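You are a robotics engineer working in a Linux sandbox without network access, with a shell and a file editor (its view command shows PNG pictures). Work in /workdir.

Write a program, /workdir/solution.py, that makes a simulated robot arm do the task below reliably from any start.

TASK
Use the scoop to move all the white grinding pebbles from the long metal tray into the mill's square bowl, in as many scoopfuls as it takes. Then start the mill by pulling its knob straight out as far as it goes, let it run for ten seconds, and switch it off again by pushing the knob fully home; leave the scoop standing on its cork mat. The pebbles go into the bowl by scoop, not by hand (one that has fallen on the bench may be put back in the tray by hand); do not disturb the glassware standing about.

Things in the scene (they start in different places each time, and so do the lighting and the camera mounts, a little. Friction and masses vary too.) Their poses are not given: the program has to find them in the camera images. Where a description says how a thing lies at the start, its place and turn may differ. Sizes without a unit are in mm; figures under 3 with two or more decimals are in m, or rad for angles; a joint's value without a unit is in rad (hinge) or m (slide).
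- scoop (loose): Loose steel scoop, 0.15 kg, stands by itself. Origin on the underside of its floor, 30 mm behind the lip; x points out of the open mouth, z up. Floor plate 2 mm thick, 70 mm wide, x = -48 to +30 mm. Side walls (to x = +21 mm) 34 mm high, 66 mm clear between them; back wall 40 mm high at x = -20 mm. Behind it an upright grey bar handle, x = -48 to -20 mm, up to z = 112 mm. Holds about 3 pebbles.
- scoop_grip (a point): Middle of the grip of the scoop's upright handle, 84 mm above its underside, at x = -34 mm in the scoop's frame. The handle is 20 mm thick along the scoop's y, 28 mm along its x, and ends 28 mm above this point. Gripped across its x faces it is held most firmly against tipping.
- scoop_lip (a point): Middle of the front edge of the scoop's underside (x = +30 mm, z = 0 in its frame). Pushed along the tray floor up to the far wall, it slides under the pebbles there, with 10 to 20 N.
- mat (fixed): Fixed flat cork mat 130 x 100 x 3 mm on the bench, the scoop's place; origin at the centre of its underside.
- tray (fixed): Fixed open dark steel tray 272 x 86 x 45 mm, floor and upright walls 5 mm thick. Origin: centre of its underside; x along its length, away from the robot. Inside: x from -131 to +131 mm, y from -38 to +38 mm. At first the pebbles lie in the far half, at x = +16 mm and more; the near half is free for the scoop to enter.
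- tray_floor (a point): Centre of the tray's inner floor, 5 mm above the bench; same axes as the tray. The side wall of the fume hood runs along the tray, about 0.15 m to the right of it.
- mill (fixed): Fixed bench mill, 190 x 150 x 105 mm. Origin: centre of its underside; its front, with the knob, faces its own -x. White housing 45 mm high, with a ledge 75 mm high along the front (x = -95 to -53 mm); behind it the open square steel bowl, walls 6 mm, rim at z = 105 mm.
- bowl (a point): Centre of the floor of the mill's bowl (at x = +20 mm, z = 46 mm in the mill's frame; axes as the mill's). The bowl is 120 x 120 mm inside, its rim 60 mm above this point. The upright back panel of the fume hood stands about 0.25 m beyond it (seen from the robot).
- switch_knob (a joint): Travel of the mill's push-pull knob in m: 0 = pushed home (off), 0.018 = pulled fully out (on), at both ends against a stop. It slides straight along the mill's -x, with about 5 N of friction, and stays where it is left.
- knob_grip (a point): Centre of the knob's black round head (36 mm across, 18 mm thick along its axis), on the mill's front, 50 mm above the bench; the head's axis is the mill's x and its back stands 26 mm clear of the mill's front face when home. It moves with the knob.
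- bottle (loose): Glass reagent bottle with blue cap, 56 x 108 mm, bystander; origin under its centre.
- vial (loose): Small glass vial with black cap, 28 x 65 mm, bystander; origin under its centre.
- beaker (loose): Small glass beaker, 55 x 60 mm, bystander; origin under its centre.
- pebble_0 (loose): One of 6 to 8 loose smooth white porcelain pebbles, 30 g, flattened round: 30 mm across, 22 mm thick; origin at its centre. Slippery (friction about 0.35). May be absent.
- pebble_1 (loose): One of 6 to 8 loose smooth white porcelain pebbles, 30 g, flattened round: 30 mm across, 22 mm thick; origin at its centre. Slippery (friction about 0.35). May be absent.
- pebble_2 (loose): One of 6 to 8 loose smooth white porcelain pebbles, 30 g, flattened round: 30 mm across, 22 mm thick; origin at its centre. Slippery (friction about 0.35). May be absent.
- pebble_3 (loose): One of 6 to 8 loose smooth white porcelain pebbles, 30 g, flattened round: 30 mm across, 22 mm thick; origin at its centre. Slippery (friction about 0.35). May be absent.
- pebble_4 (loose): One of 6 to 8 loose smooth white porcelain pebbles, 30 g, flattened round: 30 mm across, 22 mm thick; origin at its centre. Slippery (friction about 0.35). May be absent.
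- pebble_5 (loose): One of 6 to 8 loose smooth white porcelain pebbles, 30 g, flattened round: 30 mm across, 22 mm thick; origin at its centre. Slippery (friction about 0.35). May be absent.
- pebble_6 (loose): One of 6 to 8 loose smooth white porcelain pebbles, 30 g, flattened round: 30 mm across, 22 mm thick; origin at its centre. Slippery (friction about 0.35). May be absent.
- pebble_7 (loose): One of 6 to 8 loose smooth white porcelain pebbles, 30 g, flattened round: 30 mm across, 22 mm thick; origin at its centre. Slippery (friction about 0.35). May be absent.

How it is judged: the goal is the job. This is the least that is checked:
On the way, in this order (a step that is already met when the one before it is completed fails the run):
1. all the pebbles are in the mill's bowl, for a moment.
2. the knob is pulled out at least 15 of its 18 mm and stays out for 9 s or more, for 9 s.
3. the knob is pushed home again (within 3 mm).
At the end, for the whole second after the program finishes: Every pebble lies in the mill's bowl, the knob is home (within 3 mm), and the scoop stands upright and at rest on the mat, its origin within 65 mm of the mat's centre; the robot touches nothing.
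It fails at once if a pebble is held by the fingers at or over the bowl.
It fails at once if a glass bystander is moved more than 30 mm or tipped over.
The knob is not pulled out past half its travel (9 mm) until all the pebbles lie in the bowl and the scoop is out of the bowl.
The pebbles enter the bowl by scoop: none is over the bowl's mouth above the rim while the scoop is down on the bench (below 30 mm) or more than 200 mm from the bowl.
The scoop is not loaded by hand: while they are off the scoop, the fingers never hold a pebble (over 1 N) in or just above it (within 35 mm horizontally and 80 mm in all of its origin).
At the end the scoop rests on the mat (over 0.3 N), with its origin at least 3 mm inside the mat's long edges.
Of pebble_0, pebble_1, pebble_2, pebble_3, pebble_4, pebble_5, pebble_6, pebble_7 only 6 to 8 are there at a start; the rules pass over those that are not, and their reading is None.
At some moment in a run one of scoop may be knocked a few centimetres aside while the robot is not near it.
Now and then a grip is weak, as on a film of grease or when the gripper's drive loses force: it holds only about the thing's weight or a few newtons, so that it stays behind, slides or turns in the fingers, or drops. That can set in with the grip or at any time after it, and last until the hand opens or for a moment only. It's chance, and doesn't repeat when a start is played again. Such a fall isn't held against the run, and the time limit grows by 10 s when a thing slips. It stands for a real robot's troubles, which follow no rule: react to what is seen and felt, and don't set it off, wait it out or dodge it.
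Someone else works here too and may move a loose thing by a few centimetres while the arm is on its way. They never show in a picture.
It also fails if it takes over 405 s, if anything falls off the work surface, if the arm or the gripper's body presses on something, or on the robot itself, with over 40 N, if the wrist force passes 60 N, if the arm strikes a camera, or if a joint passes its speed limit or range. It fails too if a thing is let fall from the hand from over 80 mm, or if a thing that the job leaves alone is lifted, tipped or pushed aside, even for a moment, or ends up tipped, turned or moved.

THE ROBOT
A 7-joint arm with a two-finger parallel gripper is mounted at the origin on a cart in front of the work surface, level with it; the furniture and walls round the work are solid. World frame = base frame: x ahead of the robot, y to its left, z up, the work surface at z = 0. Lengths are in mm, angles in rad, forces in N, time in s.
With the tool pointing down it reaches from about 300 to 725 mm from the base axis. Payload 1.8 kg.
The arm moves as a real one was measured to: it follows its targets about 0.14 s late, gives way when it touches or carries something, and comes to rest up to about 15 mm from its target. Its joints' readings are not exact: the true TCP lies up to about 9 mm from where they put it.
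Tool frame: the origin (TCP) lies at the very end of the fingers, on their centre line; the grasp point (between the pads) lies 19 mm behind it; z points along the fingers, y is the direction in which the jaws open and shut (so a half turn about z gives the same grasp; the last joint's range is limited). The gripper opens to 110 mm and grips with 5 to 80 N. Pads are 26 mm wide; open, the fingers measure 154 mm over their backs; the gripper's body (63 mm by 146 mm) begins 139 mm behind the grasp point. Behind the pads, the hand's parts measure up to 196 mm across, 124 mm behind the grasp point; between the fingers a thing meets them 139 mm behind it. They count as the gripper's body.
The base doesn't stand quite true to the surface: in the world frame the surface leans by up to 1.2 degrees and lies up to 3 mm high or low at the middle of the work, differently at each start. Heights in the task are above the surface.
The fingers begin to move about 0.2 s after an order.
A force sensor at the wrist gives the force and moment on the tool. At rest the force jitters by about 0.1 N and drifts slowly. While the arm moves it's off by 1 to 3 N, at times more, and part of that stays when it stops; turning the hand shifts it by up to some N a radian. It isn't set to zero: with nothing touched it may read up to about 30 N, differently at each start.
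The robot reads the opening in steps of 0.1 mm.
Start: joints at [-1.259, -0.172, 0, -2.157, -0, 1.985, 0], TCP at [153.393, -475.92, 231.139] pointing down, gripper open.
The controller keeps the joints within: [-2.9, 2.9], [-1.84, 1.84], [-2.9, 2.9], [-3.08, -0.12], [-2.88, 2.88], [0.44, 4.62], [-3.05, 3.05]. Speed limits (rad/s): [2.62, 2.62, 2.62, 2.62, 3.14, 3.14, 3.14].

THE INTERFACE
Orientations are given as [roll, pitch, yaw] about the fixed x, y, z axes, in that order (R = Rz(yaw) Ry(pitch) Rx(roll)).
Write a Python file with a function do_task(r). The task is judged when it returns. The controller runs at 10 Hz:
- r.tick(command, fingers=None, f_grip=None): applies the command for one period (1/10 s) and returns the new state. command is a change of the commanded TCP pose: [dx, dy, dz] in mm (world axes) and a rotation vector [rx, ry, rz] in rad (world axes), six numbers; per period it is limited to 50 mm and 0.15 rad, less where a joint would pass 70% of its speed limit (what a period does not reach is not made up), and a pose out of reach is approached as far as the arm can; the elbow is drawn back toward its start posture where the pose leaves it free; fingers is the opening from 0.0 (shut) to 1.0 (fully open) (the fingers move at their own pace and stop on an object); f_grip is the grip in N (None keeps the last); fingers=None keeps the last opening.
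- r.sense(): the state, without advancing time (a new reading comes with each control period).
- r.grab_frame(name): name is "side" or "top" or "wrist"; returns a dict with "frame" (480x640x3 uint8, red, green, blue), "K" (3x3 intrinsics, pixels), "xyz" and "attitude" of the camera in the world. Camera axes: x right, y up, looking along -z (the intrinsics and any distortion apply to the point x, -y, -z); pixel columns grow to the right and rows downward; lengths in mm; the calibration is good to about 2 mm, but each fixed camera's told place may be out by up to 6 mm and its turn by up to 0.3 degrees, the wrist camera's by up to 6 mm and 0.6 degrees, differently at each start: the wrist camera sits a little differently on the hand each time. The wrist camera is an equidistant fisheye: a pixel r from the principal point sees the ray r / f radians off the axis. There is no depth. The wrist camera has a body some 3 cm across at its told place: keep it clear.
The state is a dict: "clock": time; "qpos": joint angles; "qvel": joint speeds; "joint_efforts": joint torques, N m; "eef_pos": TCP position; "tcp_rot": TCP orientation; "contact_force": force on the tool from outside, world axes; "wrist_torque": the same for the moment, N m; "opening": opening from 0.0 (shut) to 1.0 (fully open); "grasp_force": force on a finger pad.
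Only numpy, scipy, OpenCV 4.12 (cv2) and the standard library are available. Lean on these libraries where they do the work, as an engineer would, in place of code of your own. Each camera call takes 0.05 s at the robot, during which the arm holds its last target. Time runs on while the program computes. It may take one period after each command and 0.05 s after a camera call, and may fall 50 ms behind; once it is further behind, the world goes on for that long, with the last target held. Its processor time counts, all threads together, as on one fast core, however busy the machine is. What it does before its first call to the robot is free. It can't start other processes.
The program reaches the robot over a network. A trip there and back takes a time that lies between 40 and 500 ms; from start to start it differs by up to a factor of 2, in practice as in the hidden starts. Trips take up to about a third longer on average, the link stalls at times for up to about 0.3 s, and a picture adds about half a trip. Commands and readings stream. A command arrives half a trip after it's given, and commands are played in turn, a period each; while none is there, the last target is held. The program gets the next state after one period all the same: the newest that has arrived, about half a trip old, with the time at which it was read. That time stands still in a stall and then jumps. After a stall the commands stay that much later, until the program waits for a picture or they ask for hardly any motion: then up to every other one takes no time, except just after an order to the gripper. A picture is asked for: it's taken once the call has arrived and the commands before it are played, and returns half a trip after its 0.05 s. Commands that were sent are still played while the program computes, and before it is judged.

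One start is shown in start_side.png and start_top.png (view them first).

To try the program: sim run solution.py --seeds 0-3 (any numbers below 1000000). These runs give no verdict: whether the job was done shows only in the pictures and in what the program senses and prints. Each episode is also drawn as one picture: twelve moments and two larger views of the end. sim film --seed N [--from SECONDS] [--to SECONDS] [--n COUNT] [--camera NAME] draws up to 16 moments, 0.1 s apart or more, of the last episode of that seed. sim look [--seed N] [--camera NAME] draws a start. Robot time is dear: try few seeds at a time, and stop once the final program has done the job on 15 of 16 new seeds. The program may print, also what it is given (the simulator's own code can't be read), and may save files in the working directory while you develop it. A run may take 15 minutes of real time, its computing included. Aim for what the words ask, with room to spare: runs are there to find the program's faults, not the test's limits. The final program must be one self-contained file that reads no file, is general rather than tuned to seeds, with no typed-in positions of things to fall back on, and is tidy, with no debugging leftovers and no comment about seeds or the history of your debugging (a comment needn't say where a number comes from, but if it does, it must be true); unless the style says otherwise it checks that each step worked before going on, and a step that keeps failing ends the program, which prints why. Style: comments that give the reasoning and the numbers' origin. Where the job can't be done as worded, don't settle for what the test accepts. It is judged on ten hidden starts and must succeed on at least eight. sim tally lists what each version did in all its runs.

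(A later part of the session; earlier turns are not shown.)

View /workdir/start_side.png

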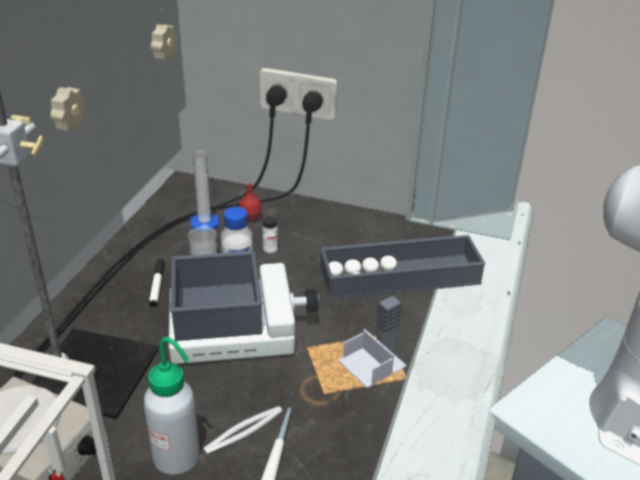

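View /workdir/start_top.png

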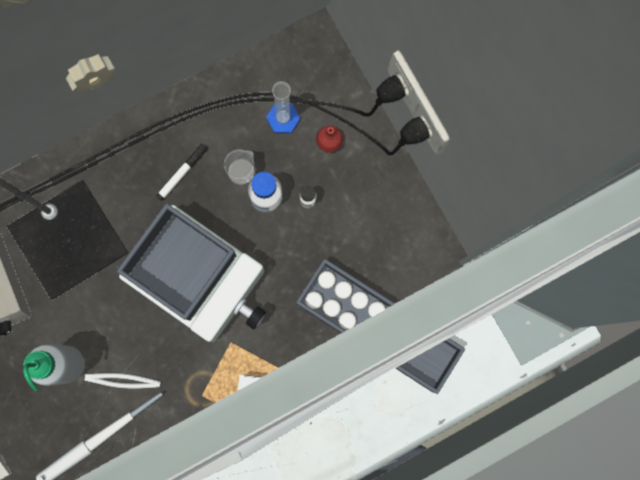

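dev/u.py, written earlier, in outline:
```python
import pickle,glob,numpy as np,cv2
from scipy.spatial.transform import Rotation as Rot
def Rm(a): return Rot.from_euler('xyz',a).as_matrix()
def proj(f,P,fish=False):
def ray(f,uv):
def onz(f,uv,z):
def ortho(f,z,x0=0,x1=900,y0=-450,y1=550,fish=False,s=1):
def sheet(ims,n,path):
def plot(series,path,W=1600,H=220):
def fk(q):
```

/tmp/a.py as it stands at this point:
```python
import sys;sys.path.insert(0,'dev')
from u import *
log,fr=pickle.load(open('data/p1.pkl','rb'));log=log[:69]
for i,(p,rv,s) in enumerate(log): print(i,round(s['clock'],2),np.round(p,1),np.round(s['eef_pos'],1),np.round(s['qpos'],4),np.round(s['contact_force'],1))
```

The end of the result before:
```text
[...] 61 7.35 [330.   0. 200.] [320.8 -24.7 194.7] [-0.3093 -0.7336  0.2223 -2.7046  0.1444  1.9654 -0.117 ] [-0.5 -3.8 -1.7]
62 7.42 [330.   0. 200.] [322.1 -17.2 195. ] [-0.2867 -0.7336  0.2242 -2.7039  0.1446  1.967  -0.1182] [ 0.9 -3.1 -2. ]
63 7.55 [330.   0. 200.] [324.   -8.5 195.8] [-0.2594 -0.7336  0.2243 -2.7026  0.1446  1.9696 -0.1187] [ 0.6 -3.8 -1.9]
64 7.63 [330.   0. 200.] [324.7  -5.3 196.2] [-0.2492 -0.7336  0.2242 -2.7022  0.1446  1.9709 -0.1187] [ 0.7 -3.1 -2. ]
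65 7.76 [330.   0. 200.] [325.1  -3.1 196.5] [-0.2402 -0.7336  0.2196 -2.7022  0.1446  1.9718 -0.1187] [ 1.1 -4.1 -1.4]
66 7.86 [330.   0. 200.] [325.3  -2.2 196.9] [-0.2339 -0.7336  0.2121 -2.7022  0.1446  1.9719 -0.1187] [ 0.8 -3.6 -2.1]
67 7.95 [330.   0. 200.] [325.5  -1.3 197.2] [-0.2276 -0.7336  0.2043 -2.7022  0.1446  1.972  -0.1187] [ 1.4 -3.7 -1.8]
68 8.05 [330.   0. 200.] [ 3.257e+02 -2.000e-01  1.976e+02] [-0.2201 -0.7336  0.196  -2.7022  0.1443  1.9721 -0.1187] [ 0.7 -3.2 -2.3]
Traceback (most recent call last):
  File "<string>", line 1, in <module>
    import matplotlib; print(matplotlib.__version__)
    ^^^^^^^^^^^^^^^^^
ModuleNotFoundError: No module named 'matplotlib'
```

```bash
cd /workdir; mkdir -p src; cat > src/a_head.py <<'E'
"""Scoop the pebbles into the mill, run the mill for ten seconds, leave the scoop on its mat."""
import cv2
import numpy as np
from scipy.spatial.transform import Rotation

cv2.setNumThreads(1)


class Failure(Exception):
    """A step cannot be completed; the message says why."""


# ---------------------------------------------------------------- poses (4x4, mm and rad)

def pose(xyz=(0, 0, 0), yaw=0.0, pitch=0.0, roll=0.0):
    T = np.eye(4)
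    T[:3, :3] = Rotation.from_euler('xyz', [roll, pitch, yaw]).as_matrix()
    T[:3, 3] = xyz
    return T


def twist(d):
    """The pose given by a translation and a rotation vector."""
    T = np.eye(4)
    T[:3, :3] = cv2.Rodrigues(np.array(d[3:], float))[0]
    T[:3, 3] = d[:3]
    return T


def untwist(T):
    return np.r_[T[:3, 3], Rotation.from_matrix(T[:3, :3]).as_rotvec()]


def difference(A, B):
    """Translation and rotation vector, in world axes, that take B to A."""
    return np.r_[A[:3, 3] - B[:3, 3], Rotation.from_matrix(A[:3, :3] @ B[:3, :3].T).as_rotvec()]


def shifted(T, d):
    """T moved by a translation and, if given, a rotation vector, both in world axes."""
    out = T.copy()
    out[:3, 3] += d[:3]
    if len(d) > 3:
        out[:3, :3] = twist(d)[:3, :3] @ T[:3, :3]
    return out


def apply(T, points):
    return np.asarray(points, float) @ T[:3, :3].T + T[:3, 3]


def heading(T):
    return np.arctan2(T[1, 0], T[0, 0])


def wrap(angle):
    return (angle + np.pi) % (2 * np.pi) - np.pi


inv, norm = np.linalg.inv, np.linalg.norm


E
cat > src/b_vision.py <<'E'
# ---------------------------------------------------------------- edge models of the things

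def outline(x0, x1, y0, y1, z):
    c = [(x0, y0, z), (x1, y0, z), (x1, y1, z), (x0, y1, z)]
    return [(c[i], c[(i + 1) % 4]) for i in range(4)]


def mirrored(edges):
    return edges + [tuple((x, -y, z) for x, y, z in edge) for edge in edges]


def corners(box):
    return np.array([(x, y, z) for x in box[0:2] for y in box[2:4] for z in box[4:6]], float)


class Model:
    """Straight edges cut into short pieces, and the boxes (x0, x1, y0, y1, z0, z1) that hide them.

    `key` edges are level and in plain view from above: the coarse search uses only these.
    """

    def __init__(self, key, other, boxes, piece):
        mid, half, is_key = [], [], []
        for k, (a, b) in enumerate(key + other):
            a, b = np.array(a, float), np.array(b, float)
            n = max(1, round(norm(b - a) / piece))
            for i in range(n):
                mid.append(a + (b - a) * (i + 0.5) / n)
                half.append((b - a) * 0.35 / n)
                is_key.append(k < len(key))
        self.mid, self.half, self.key = np.array(mid), np.array(half), np.array(is_key)
        self.boxes = np.array(boxes, float).reshape(-1, 6)

    def hides(self, T, eye, points):
        """Which of the world points the thing, at pose T, hides from the eye (slab test)."""
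        to_local = inv(T)
        start = apply(to_local, points)[:, None]
        ray = apply(to_local, eye) - start + 1e-9
        a = (self.boxes[:, 0::2] + 0.2 - start) / ray      # shrunk, so no box hides its own edges
        b = (self.boxes[:, 1::2] - 0.2 - start) / ray
        enter, leave = np.minimum(a, b).max(2), np.maximum(a, b).min(2)
        return ((enter < leave) & (leave > 0)).any(1)


def walls(cx, hx, hy, t, z0, z1):
    """Four walls of thickness t round an opening of half sizes hx, hy centred at x = cx."""
    x0, x1 = cx - hx, cx + hx
    return [(x0 - t, x0, -hy - t, hy + t, z0, z1), (x1, x1 + t, -hy - t, hy + t, z0, z1),
            (x0 - t, x1 + t, -hy - t, -hy, z0, z1), (x0 - t, x1 + t, hy, hy + t, z0, z1)]


# All sizes are those of the task description.
TRAY = Model(outline(-136, 136, -43, 43, 45) + outline(-131, 131, -38, 38, 45),
             outline(-131, 131, -38, 38, 5) + outline(-136, 136, -43, 43, 0),
             walls(0, 131, 38, 5, 0, 45), 14)
MILL = Model(outline(-46, 86, -66, 66, 105) + outline(-40, 80, -60, 60, 105)
             + outline(-95, -53, -75, 75, 75),
             outline(-40, 80, -60, 60, 46) + outline(-46, 86, -66, 66, 45),
             walls(20, 60, 60, 6, 45, 105) + [(-95, 95, -75, 75, 0, 45), (-95, -53, -75, 75, 0, 75)], 14)
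MAT = Model(outline(-65, 65, -50, 50, 3), [], [(-65, 65, -50, 50, 0, 3)], 10)
SCOOP = Model(outline(-48, 30, -35, 35, 2) + outline(-48, -20, -10, 10, 112)
              + [((-21, -35, 40), (-21, 35, 40))] + mirrored([((-20, 35, 34), (21, 35, 34))]),
              mirrored([((-20, 33, 34), (21, 33, 34)), ((21, 35, 2), (21, 35, 34)),
                        ((-20, 33, 2), (21, 33, 2))]) + [((-20, -33, 2), (-20, 33, 2))],
              [(-48, 30, -35, 35, 0, 2), (-22, 21, 33, 35, 0, 34), (-22, 21, -35, -33, 0, 34),
               (-22, -20, -35, 35, 0, 40), (-48, -20, -10, 10, 0, 112)], 7)


# ---------------------------------------------------------------- pictures

class View:
    """A picture with its camera; `clear` marks the pixels that the robot's hand does not cover."""

    def __init__(self, shot, fisheye=False):
        self.image = shot['frame'].astype(np.float32)
        self.K = np.array(shot['K'], float)
        roll, pitch, yaw = shot['attitude']
        self.T = pose(shot['xyz'], yaw, pitch, roll)
        self.fisheye = fisheye
        self.clear = np.ones(self.image.shape[:2], np.uint8)

    @property
    def eye(self):
        return self.T[:3, 3]

    def project(self, points):
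        c = (np.asarray(points, float) - self.eye) @ self.T[:3, :3] * (1, -1, -1)
        if self.fisheye:
            r = np.hypot(c[..., 0], c[..., 1]) + 1e-9
            scale = np.arctan2(r, c[..., 2]) / r
        else:
            scale = 1 / c[..., 2]
        return c[..., :2] * scale[..., None] * self.K.diagonal()[:2] + self.K[:2, 2]

    def sample(self, uv, image=None):
        return cv2.remap(self.image if image is None else image, uv.astype(np.float32), None,
                         cv2.INTER_LINEAR)

    def shows(self, uv):
        return self.sample(uv, self.clear) > 0

    def plan(self, T, xs, ys, z):
        """The picture laid on the plane z of frame T, indexed [x, y], and where that is valid."""
        X, Y = np.meshgrid(xs, ys, indexing='ij')
        uv = self.project(apply(T, np.stack([X, Y, np.full(X.shape, z)], -1)))
        return self.sample(uv), self.shows(uv)


def edge_maps(view, T, xs, ys, z, bins):
    """Edge strength (0 to 1) on a level plane, one map for each direction of the edge's normal."""
    image, valid = view.plan(T, xs, ys, z)
    valid = cv2.erode(valid.astype(np.uint8), np.ones((3, 3)))
    image = np.log(image + 20)              # ratios of brightness, so that shade matters little
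    gx, gy = (cv2.Sobel(image, cv2.CV_32F, dx, 1 - dx, scale=1 / 8) for dx in (0, 1))
    xx, xy, yy = (gx * gx).sum(2), (gx * gy).sum(2), (gy * gy).sum(2)
    size = np.sqrt(xx + yy)
    strength = size / (size + 0.04) * valid
    twice = np.arctan2(2 * xy, xx - yy)
    maps = [strength * np.exp(3 * (np.cos(twice - 2 * np.pi * k / bins) - 1)) for k in range(bins)]
    return [cv2.GaussianBlur(m.astype(np.float32), (0, 0), 0.7) for m in maps]


def search(views, model, centre, reach, yaws, step, count=1):
    """Exhaustive search for a level thing within `reach` of `centre`; the best few distinct poses."""
    bins = 12
    mid, half = model.mid[model.key], model.half[model.key]
    n, pad = int(reach / step), int(norm(mid[:, :2], axis=1).max() / step) + 2
    axis = np.arange(-n - pad, n + pad + 1) * step
    maps = {z: np.sum([edge_maps(v, pose(centre), axis, axis, z, bins) for v in views], 0)
            for z in set(mid[:, 2])}
    normal = np.arctan2(half[:, 1], half[:, 0]) + np.pi / 2
    found = []
    for yaw in yaws:
        cells = np.rint(apply(pose(yaw=yaw), mid)[:, :2] / step).astype(int) + pad
        turns = np.rint((normal + yaw) / np.pi * bins).astype(int) % bins
        total = np.zeros((2 * n + 1, 2 * n + 1), np.float32)
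        for (i, j), k, z in zip(cells, turns, mid[:, 2]):
            total += maps[z][k, i:i + 2 * n + 1, j:j + 2 * n + 1]
        i, j = np.unravel_index(total.argmax(), total.shape)
        found.append((total[i, j], pose(np.add(centre, ((i - n) * step, (j - n) * step, 0)), yaw)))
    best = []
    for _, T in sorted(found, key=lambda f: -f[0]):
        if all(norm(difference(T, B) / (10, 10, 10, 1, 1, 0.2)) > 1 for B in best):
            best.append(T)
            if len(best) == count:
                break
    return best


def edge_hits(view, model, T, reach, others):
    """Scan across each visible piece of edge for steps in colour.

    Returns the steps' offsets (pixels) and weights, and how the offset changes with a twist of T.
    """
    mid = apply(T, model.mid)
    uv = view.project(mid)
    along = view.project(apply(T, model.mid + model.half)) - uv
    length = norm(along, axis=1) + 1e-9
    normal = along[:, ::-1] * (1, -1) / length[:, None]
    use = (length > 0.8) & view.shows(uv[None])[0]
    for thing, where in ((model, T), *others):
        use &= ~thing.hides(where, view.eye, mid)
    if not use.any():
        return np.zeros((0, 6)), np.zeros((0, 6)), np.zeros((0, 6))
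    uv, along, normal = uv[use], along[use], normal[use]
    offsets = np.arange(-reach - 2, reach + 2.1, 0.5)
    scan = uv[:, None] + offsets[:, None] * normal[:, None]
    profile = np.mean([view.sample(scan + k * along[:, None]) for k in (-1, -0.5, 0, 0.5, 1)], 0)
    slope = norm(profile[:, 2:] - profile[:, :-2], axis=2)
    a, b, c = slope[:, :-2], slope[:, 1:-1], slope[:, 2:]
    peak = (b > a) & (b >= c) & view.shows(scan[:, 2:-2])
    weight = peak * b * b / (b * b + 5.0 ** 2)          # pixel noise alone gives slopes of about 2
    place = offsets[2:-2] + 0.25 * peak * (a - c) / np.minimum(a - 2 * b + c, -1e-6)
    strongest = np.argsort(-weight, axis=1)[:, :6]
    steps = np.diag([0.1] * 3 + [0.001] * 3)
    J = np.stack([((view.project(apply(T @ twist(d), model.mid[use])) - uv) * normal).sum(1) / d.sum()
                  for d in steps], 1)
    return np.take_along_axis(place, strongest, 1), np.take_along_axis(weight, strongest, 1), J


def fit(views, model, start, spread, others=()):
    """Refine a pose on the edges; `spread` is how far (1 sigma, as a twist) it may be from `start`.

    Returns the pose and the share of the visible edge pieces that lie on an edge in the pictures.
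    Thin walls give close parallel edges, so many starts are tried and the best total wins.
    """
    spread = np.array(spread, float)
    T = start
    for wide in (True, False):
        place, weight, J = (np.concatenate(x) for x in
                            zip(*[edge_hits(v, model, T, 14 if wide else 5, others) for v in views]))
        if len(J) < 12:
            return start, 0.0
        drift = untwist(inv(start) @ T)

        def agreement(d, sigma):
            miss = place - (d @ J.T)[..., None]
            return miss, weight * np.exp(-0.5 * (miss / sigma) ** 2)

        def merit(d, sigma):
            return agreement(d, sigma)[1].max(2).sum(1) - (((d + drift) / spread) ** 2).sum(1)

        d = np.zeros((1, 6))
        if wide:
            d = np.random.default_rng(0).normal(size=(600, 6)) * spread
            d[0] = 0
            d = d[np.argsort(-merit(d, 1.5))[:24]]
        for sigma in (2, 1.5, 1.5, 1, 1, 0.7, 0.7) if wide else (1, 0.7, 0.7, 0.6, 0.6):
            miss, w = agreement(d, sigma)
            w = w * w.max(2, keepdims=True) / (w.sum(2, keepdims=True) + 1e-9)
            H = (J.T * w.sum(2)[:, None]) @ J + np.diag(spread ** -2)
            g = (w * miss).sum(2) @ J - (d + drift) / spread ** 2
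            d = d + np.linalg.solve(H, g[..., None])[..., 0]
        d = d[merit(d, 0.7).argmax()]
        T = T @ twist(d)
    return T, agreement(d[None], 1.0)[1].max(2).mean()


E
cat >> dev/u.py <<'E'
def load(*parts):
    g={}
    exec(''.join(open(p).read() for p in sorted(glob.glob('/workdir/src/*.py'))),g)
    import types;return types.SimpleNamespace(**g)
def overlay(S,v,items,z=1,crop=None):
    im=cv2.resize(np.clip(v.image[...,::-1]*np.where(v.clear,1,.6)[...,None],0,255).astype(np.uint8),None,fx=z,fy=z,interpolation=cv2.INTER_CUBIC)
    for m,T in items:
        mid=S.apply(T,m.mid);ok=~m.hides(T,v.eye,mid)
        a=(v.project(S.apply(T,m.mid-.6*m.half))+.5)*z-.5;b=(v.project(S.apply(T,m.mid+.6*m.half))+.5)*z-.5
        for p,q in zip(a[ok],b[ok]): cv2.line(im,tuple((p*16).astype(int)),tuple((q*16).astype(int)),(0,0,255),1,cv2.LINE_AA,4)
    if crop is not None:
        c,h=crop;x,y=((v.project(c))*z).astype(int);im=cv2.getRectSubPix(im,(2*h,2*h),(int(x),int(y)))
    return im
def sp(S,T): 
    e=Rot.from_matrix(T[:3,:3]).as_euler('xyz',degrees=True);return '(%.1f %.1f %.1f | %.1f %.1f %.1f)'%(*T[:3,3],*e)
E
cat > /tmp/a.py <<'E'
import sys,time;sys.path.insert(0,'dev')
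from u import *
S=load();ims=[]
D=[pickle.load(open(p,'rb')) for p in sorted(glob.glob('data/p0_*'))]
for d in D:
    V=[S.View(d['top']),S.View(d['side'])];it=[];t=time.process_time();o=''
    for m,st in((S.TRAY,2),(S.MILL,3),(S.MAT,4)):
        c=S.search(V,m,(500,150,0),300,np.radians(np.arange(-30,120,st)),3,3)
        r=[S.fit(V,m,T,[3,3,3,.01,.01,.02]) for T in c];T,q=max(r,key=lambda x:x[1]);it.append((m,T));o+=sp(S,T)+str(np.round([x[1] for x in r],2))
    print(o,round(time.process_time()-t,2));ims.append(overlay(S,V[0],it)[130:450,120:520])
sheet(ims,5,'/tmp/o.png')
E
python3 /tmp/a.py
```

View /tmp/o.png

```text
(514.4 51.1 -8.3 | 0.0 -0.4 62.4)[0.57 0.34 0.3 ](523.8 336.2 -6.5 | 0.3 -0.1 46.0)[0.66 0.41 0.34](556.4 330.5 -3.8 | -0.2 0.0 45.9)[0.52 0.49 0.49] 1.21
(530.0 68.3 -6.1 | -0.0 -0.4 52.3)[0.63 0.47 0.47](508.3 340.6 -0.7 | 0.3 -0.7 47.1)[0.7  0.49 0.34](532.3 352.4 1.4 | 0.2 -0.3 47.8)[0.65 0.42 0.46] 1.32
(542.9 104.8 -0.3 | -0.6 -0.2 53.2)[0.68 0.31 0.41](493.1 331.1 1.6 | -0.2 -0.9 54.4)[0.67 0.65 0.52](405.2 134.4 -4.1 | -0.4 -0.1 47.2)[0.65 0.46 0.54] 1.14
(561.5 104.2 4.7 | 0.3 0.2 67.8)[0.65 0.31 0.32](511.1 356.8 5.4 | 0.2 -1.1 59.2)[0.69 0.63 0.45](537.0 377.0 -5.7 | -0.1 0.0 59.3)[0.56 0.65 0.57] 1.16
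(442.9 72.4 -0.7 | 0.5 -0.5 57.6)[0.65 0.38 0.35](530.7 350.4 2.8 | 0.8 -1.1 50.0)[0.82 0.44 0.43](344.8 272.7 1.2 | -0.2 -0.3 52.9)[0.59 0.73 0.37] 1.24
(434.1 24.2 4.1 | 0.5 0.7 43.8)[0.66 0.4  0.38](533.7 345.1 0.8 | 0.7 0.2 47.0)[0.78 0.42 0.4 ](387.2 195.6 3.4 | 0.2 0.1 53.4)[0.77 0.63 0.53] 1.14
(471.0 -3.9 -2.4 | -0.5 -0.4 52.7)[0.63 0.36 0.59](511.6 353.1 0.5 | -0.1 -1.1 47.1)[0.8  0.5  0.36](404.6 151.7 -2.7 | -0.5 0.2 43.7)[0.64 0.54 0.4 ] 1.12
(501.7 39.5 0.1 | -0.4 -0.3 63.0)[0.56 0.3  0.35](529.9 358.3 2.6 | 0.0 -0.3 46.1)[0.7  0.45 0.48](397.7 179.7 -1.2 | -0.4 0.1 54.8)[0.55 0.64 0.46] 1.09
(507.5 67.9 0.8 | -0.1 0.2 47.2)[0.61 0.54 0.49](503.8 359.4 -2.2 | -0.1 -0.5 48.4)[0.83 0.45 0.39](406.0 193.5 -1.7 | -0.5 0.1 55.1)[0.56 0.66 0.66] 1.13
(517.1 47.5 5.0 | -0.7 -0.1 59.9)[0.62 0.41 0.32](528.4 346.0 3.6 | -0.3 -0.4 58.4)[0.8  0.74 0.37](353.5 243.8 1.0 | -0.2 -0.1 55.4)[0.62 0.66 0.53] 1.15
(569.2 61.9 2.8 | -0.4 -0.6 60.6)[0.65 0.31 0.33](514.6 359.4 4.6 | -0.1 -1.3 46.8)[0.83 0.43 0.4 ](412.7 147.4 1.2 | -0.3 -0.1 39.9)[0.55 0.7  0.58] 1.22
(536.8 50.1 6.7 | -0.2 -0.0 55.7)[0.49 0.36 0.35](488.1 341.0 1.8 | -0.3 0.4 46.3)[0.61 0.4  0.29](526.4 356.7 3.8 | 0.1 -0.1 47.1)[0.61 0.39 0.44] 1.17
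(526.3 47.4 -2.2 | 0.7 -0.5 53.3)[0.49 0.5  0.4 ](524.1 334.2 -5.3 | 1.0 -0.8 50.5)[0.69 0.47 0.41](321.9 270.1 -0.5 | -0.4 -0.4 62.0)[0.58 0.46 0.63] 1.12
(457.2 21.7 -0.4 | -0.5 0.3 53.3)[0.59 0.41 0.5 ](527.2 345.6 -3.8 | -0.2 0.2 47.4)[0.76 0.53 0.37](563.8 344.3 -2.0 | -0.1 -0.3 48.1)[0.59 0.38 0.45] 1.14
(494.9 17.9 -3.4 | 0.5 -0.2 51.8)[0.51 0.45 0.34](522.3 351.8 -2.4 | 0.4 -0.7 46.4)[0.7  0.43 0.38](381.2 188.9 -1.4 | -0.0 -0.0 56.5)[0.56 0.57 0.32] 1.12
(514.6 15.6 6.2 | -0.2 0.1 54.0)[0.51 0.45 0.37](515.3 335.5 7.8 | -0.2 0.0 51.0)[0.69 0.44 0.42](541.6 346.7 -4.8 | -0.6 0.2 50.6)[0.63 0.44 0.34] 1.14
(461.5 -18.2 5.8 | 0.1 -0.0 48.3)[0.56 0.33 0.33](504.0 339.0 -2.0 | -0.5 -0.8 53.3)[0.63 0.43 0.43](527.2 352.3 -1.4 | -0.2 -0.2 53.0)[0.6  0.43 0.59] 1.21
(425.4 16.4 2.3 | -0.3 0.8 53.3)[0.62 0.41 0.33](522.1 352.4 -1.2 | 0.2 -0.3 47.0)[0.82 0.42 0.4 ](539.5 369.9 -2.0 | -0.2 0.2 46.9)[0.63 0.69 0.4 ] 1.12
(551.3 22.2 5.0 | -0.8 0.1 48.7)[0.63 0.49 0.48](503.4 348.7 4.4 | 0.5 -0.3 57.1)[0.75 0.68 0.48](529.6 369.2 -5.7 | -0.2 0.2 56.2)[0.66 0.56 0.41] 1.17
(459.5 -15.6 -4.4 | 0.2 -0.5 58.1)[0.65 0.62 0.41](523.3 353.1 2.6 | 0.2 -0.9 49.1)[0.71 0.46 0.44](405.9 189.3 -2.8 | -0.3 -0.3 41.1)[0.82 0.6  0.43] 1.12
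(465.3 -61.4 4.0 | -0.4 0.1 52.5)[0.48 0.32 0.27](501.9 335.9 3.2 | -0.6 -0.5 53.5)[0.61 0.56 0.37](419.8 127.2 0.2 | 0.0 0.1 48.3)[0.46 0.66 0.54] 1.07
(449.7 -43.7 3.5 | 0.2 -0.5 46.2)[0.52 0.38 0.33](525.7 333.7 7.3 | -0.1 -0.0 50.9)[0.64 0.38 0.4 ](380.2 188.3 8.5 | -0.2 -0.3 48.9)[0.71 0.59 0.36] 1.27
(477.2 -50.2 -2.3 | 0.5 0.0 41.8)[0.46 0.28 0.31](530.7 348.7 -5.9 | 1.1 0.2 57.1)[0.67 0.6  0.35](657.7 285.0 -2.8 | 0.7 0.2 56.5)[0.54 0.58 0.53] 1.16
(439.9 -47.1 -3.1 | -0.4 0.1 48.8)[0.61 0.31 0.36](501.7 351.6 -8.4 | -0.2 0.0 48.4)[0.68 0.41 0.37](508.7 375.1 0.9 | -0.4 0.2 48.8)[0.63 0.66 0.61] 1.15
(464.8 -25.8 2.8 | 0.4 0.0 57.6)[0.56 0.32 0.33](494.1 327.7 1.9 | 0.2 0.6 51.3)[0.67 0.45 0.39](526.1 348.3 -1.5 | 1.1 0.1 52.1)[0.56 0.58 0.59] 1.13
(491.0 -16.2 3.5 | 0.5 -0.1 52.8)[0.56 0.45 0.46](518.5 336.5 6.0 | 0.3 -0.3 51.4)[0.66 0.45 0.42](540.0 351.8 -1.1 | -0.7 -0.1 50.9)[0.57 0.42 0.38] 1.19
(504.7 28.2 -3.4 | 1.4 -0.2 54.3)[0.55 0.35 0.41](539.8 340.0 -4.3 | 1.1 -0.6 47.9)[0.69 0.5  0.38](398.0 159.1 -3.1 | -0.2 -0.1 44.6)[0.65 0.6  0.35] 1.12
(497.9 31.8 -3.0 | 0.3 0.4 51.3)[0.59 0.45 0.42](507.6 335.0 -3.7 | 0.6 -0.1 55.3)[0.81 0.72 0.49](384.9 145.0 -3.5 | -0.3 0.2 38.2)[0.64 0.72 0.4 ] 1.15
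(457.5 -30.4 -1.7 | 1.2 -0.0 35.3)[0.61 0.36 0.36](534.4 349.0 -1.7 | 0.5 -0.1 49.3)[0.7  0.45 0.4 ](399.1 198.7 -2.8 | -0.1 0.1 55.8)[0.64 0.54 0.44] 1.14
(447.1 -36.5 -2.7 | 0.2 1.1 39.5)[0.58 0.46 0.38](522.1 347.1 -3.8 | 0.8 0.4 47.0)[0.58 0.36 0.31](546.8 375.5 1.4 | -0.3 0.1 47.9)[0.55 0.36 0.4 ] 1.13
```

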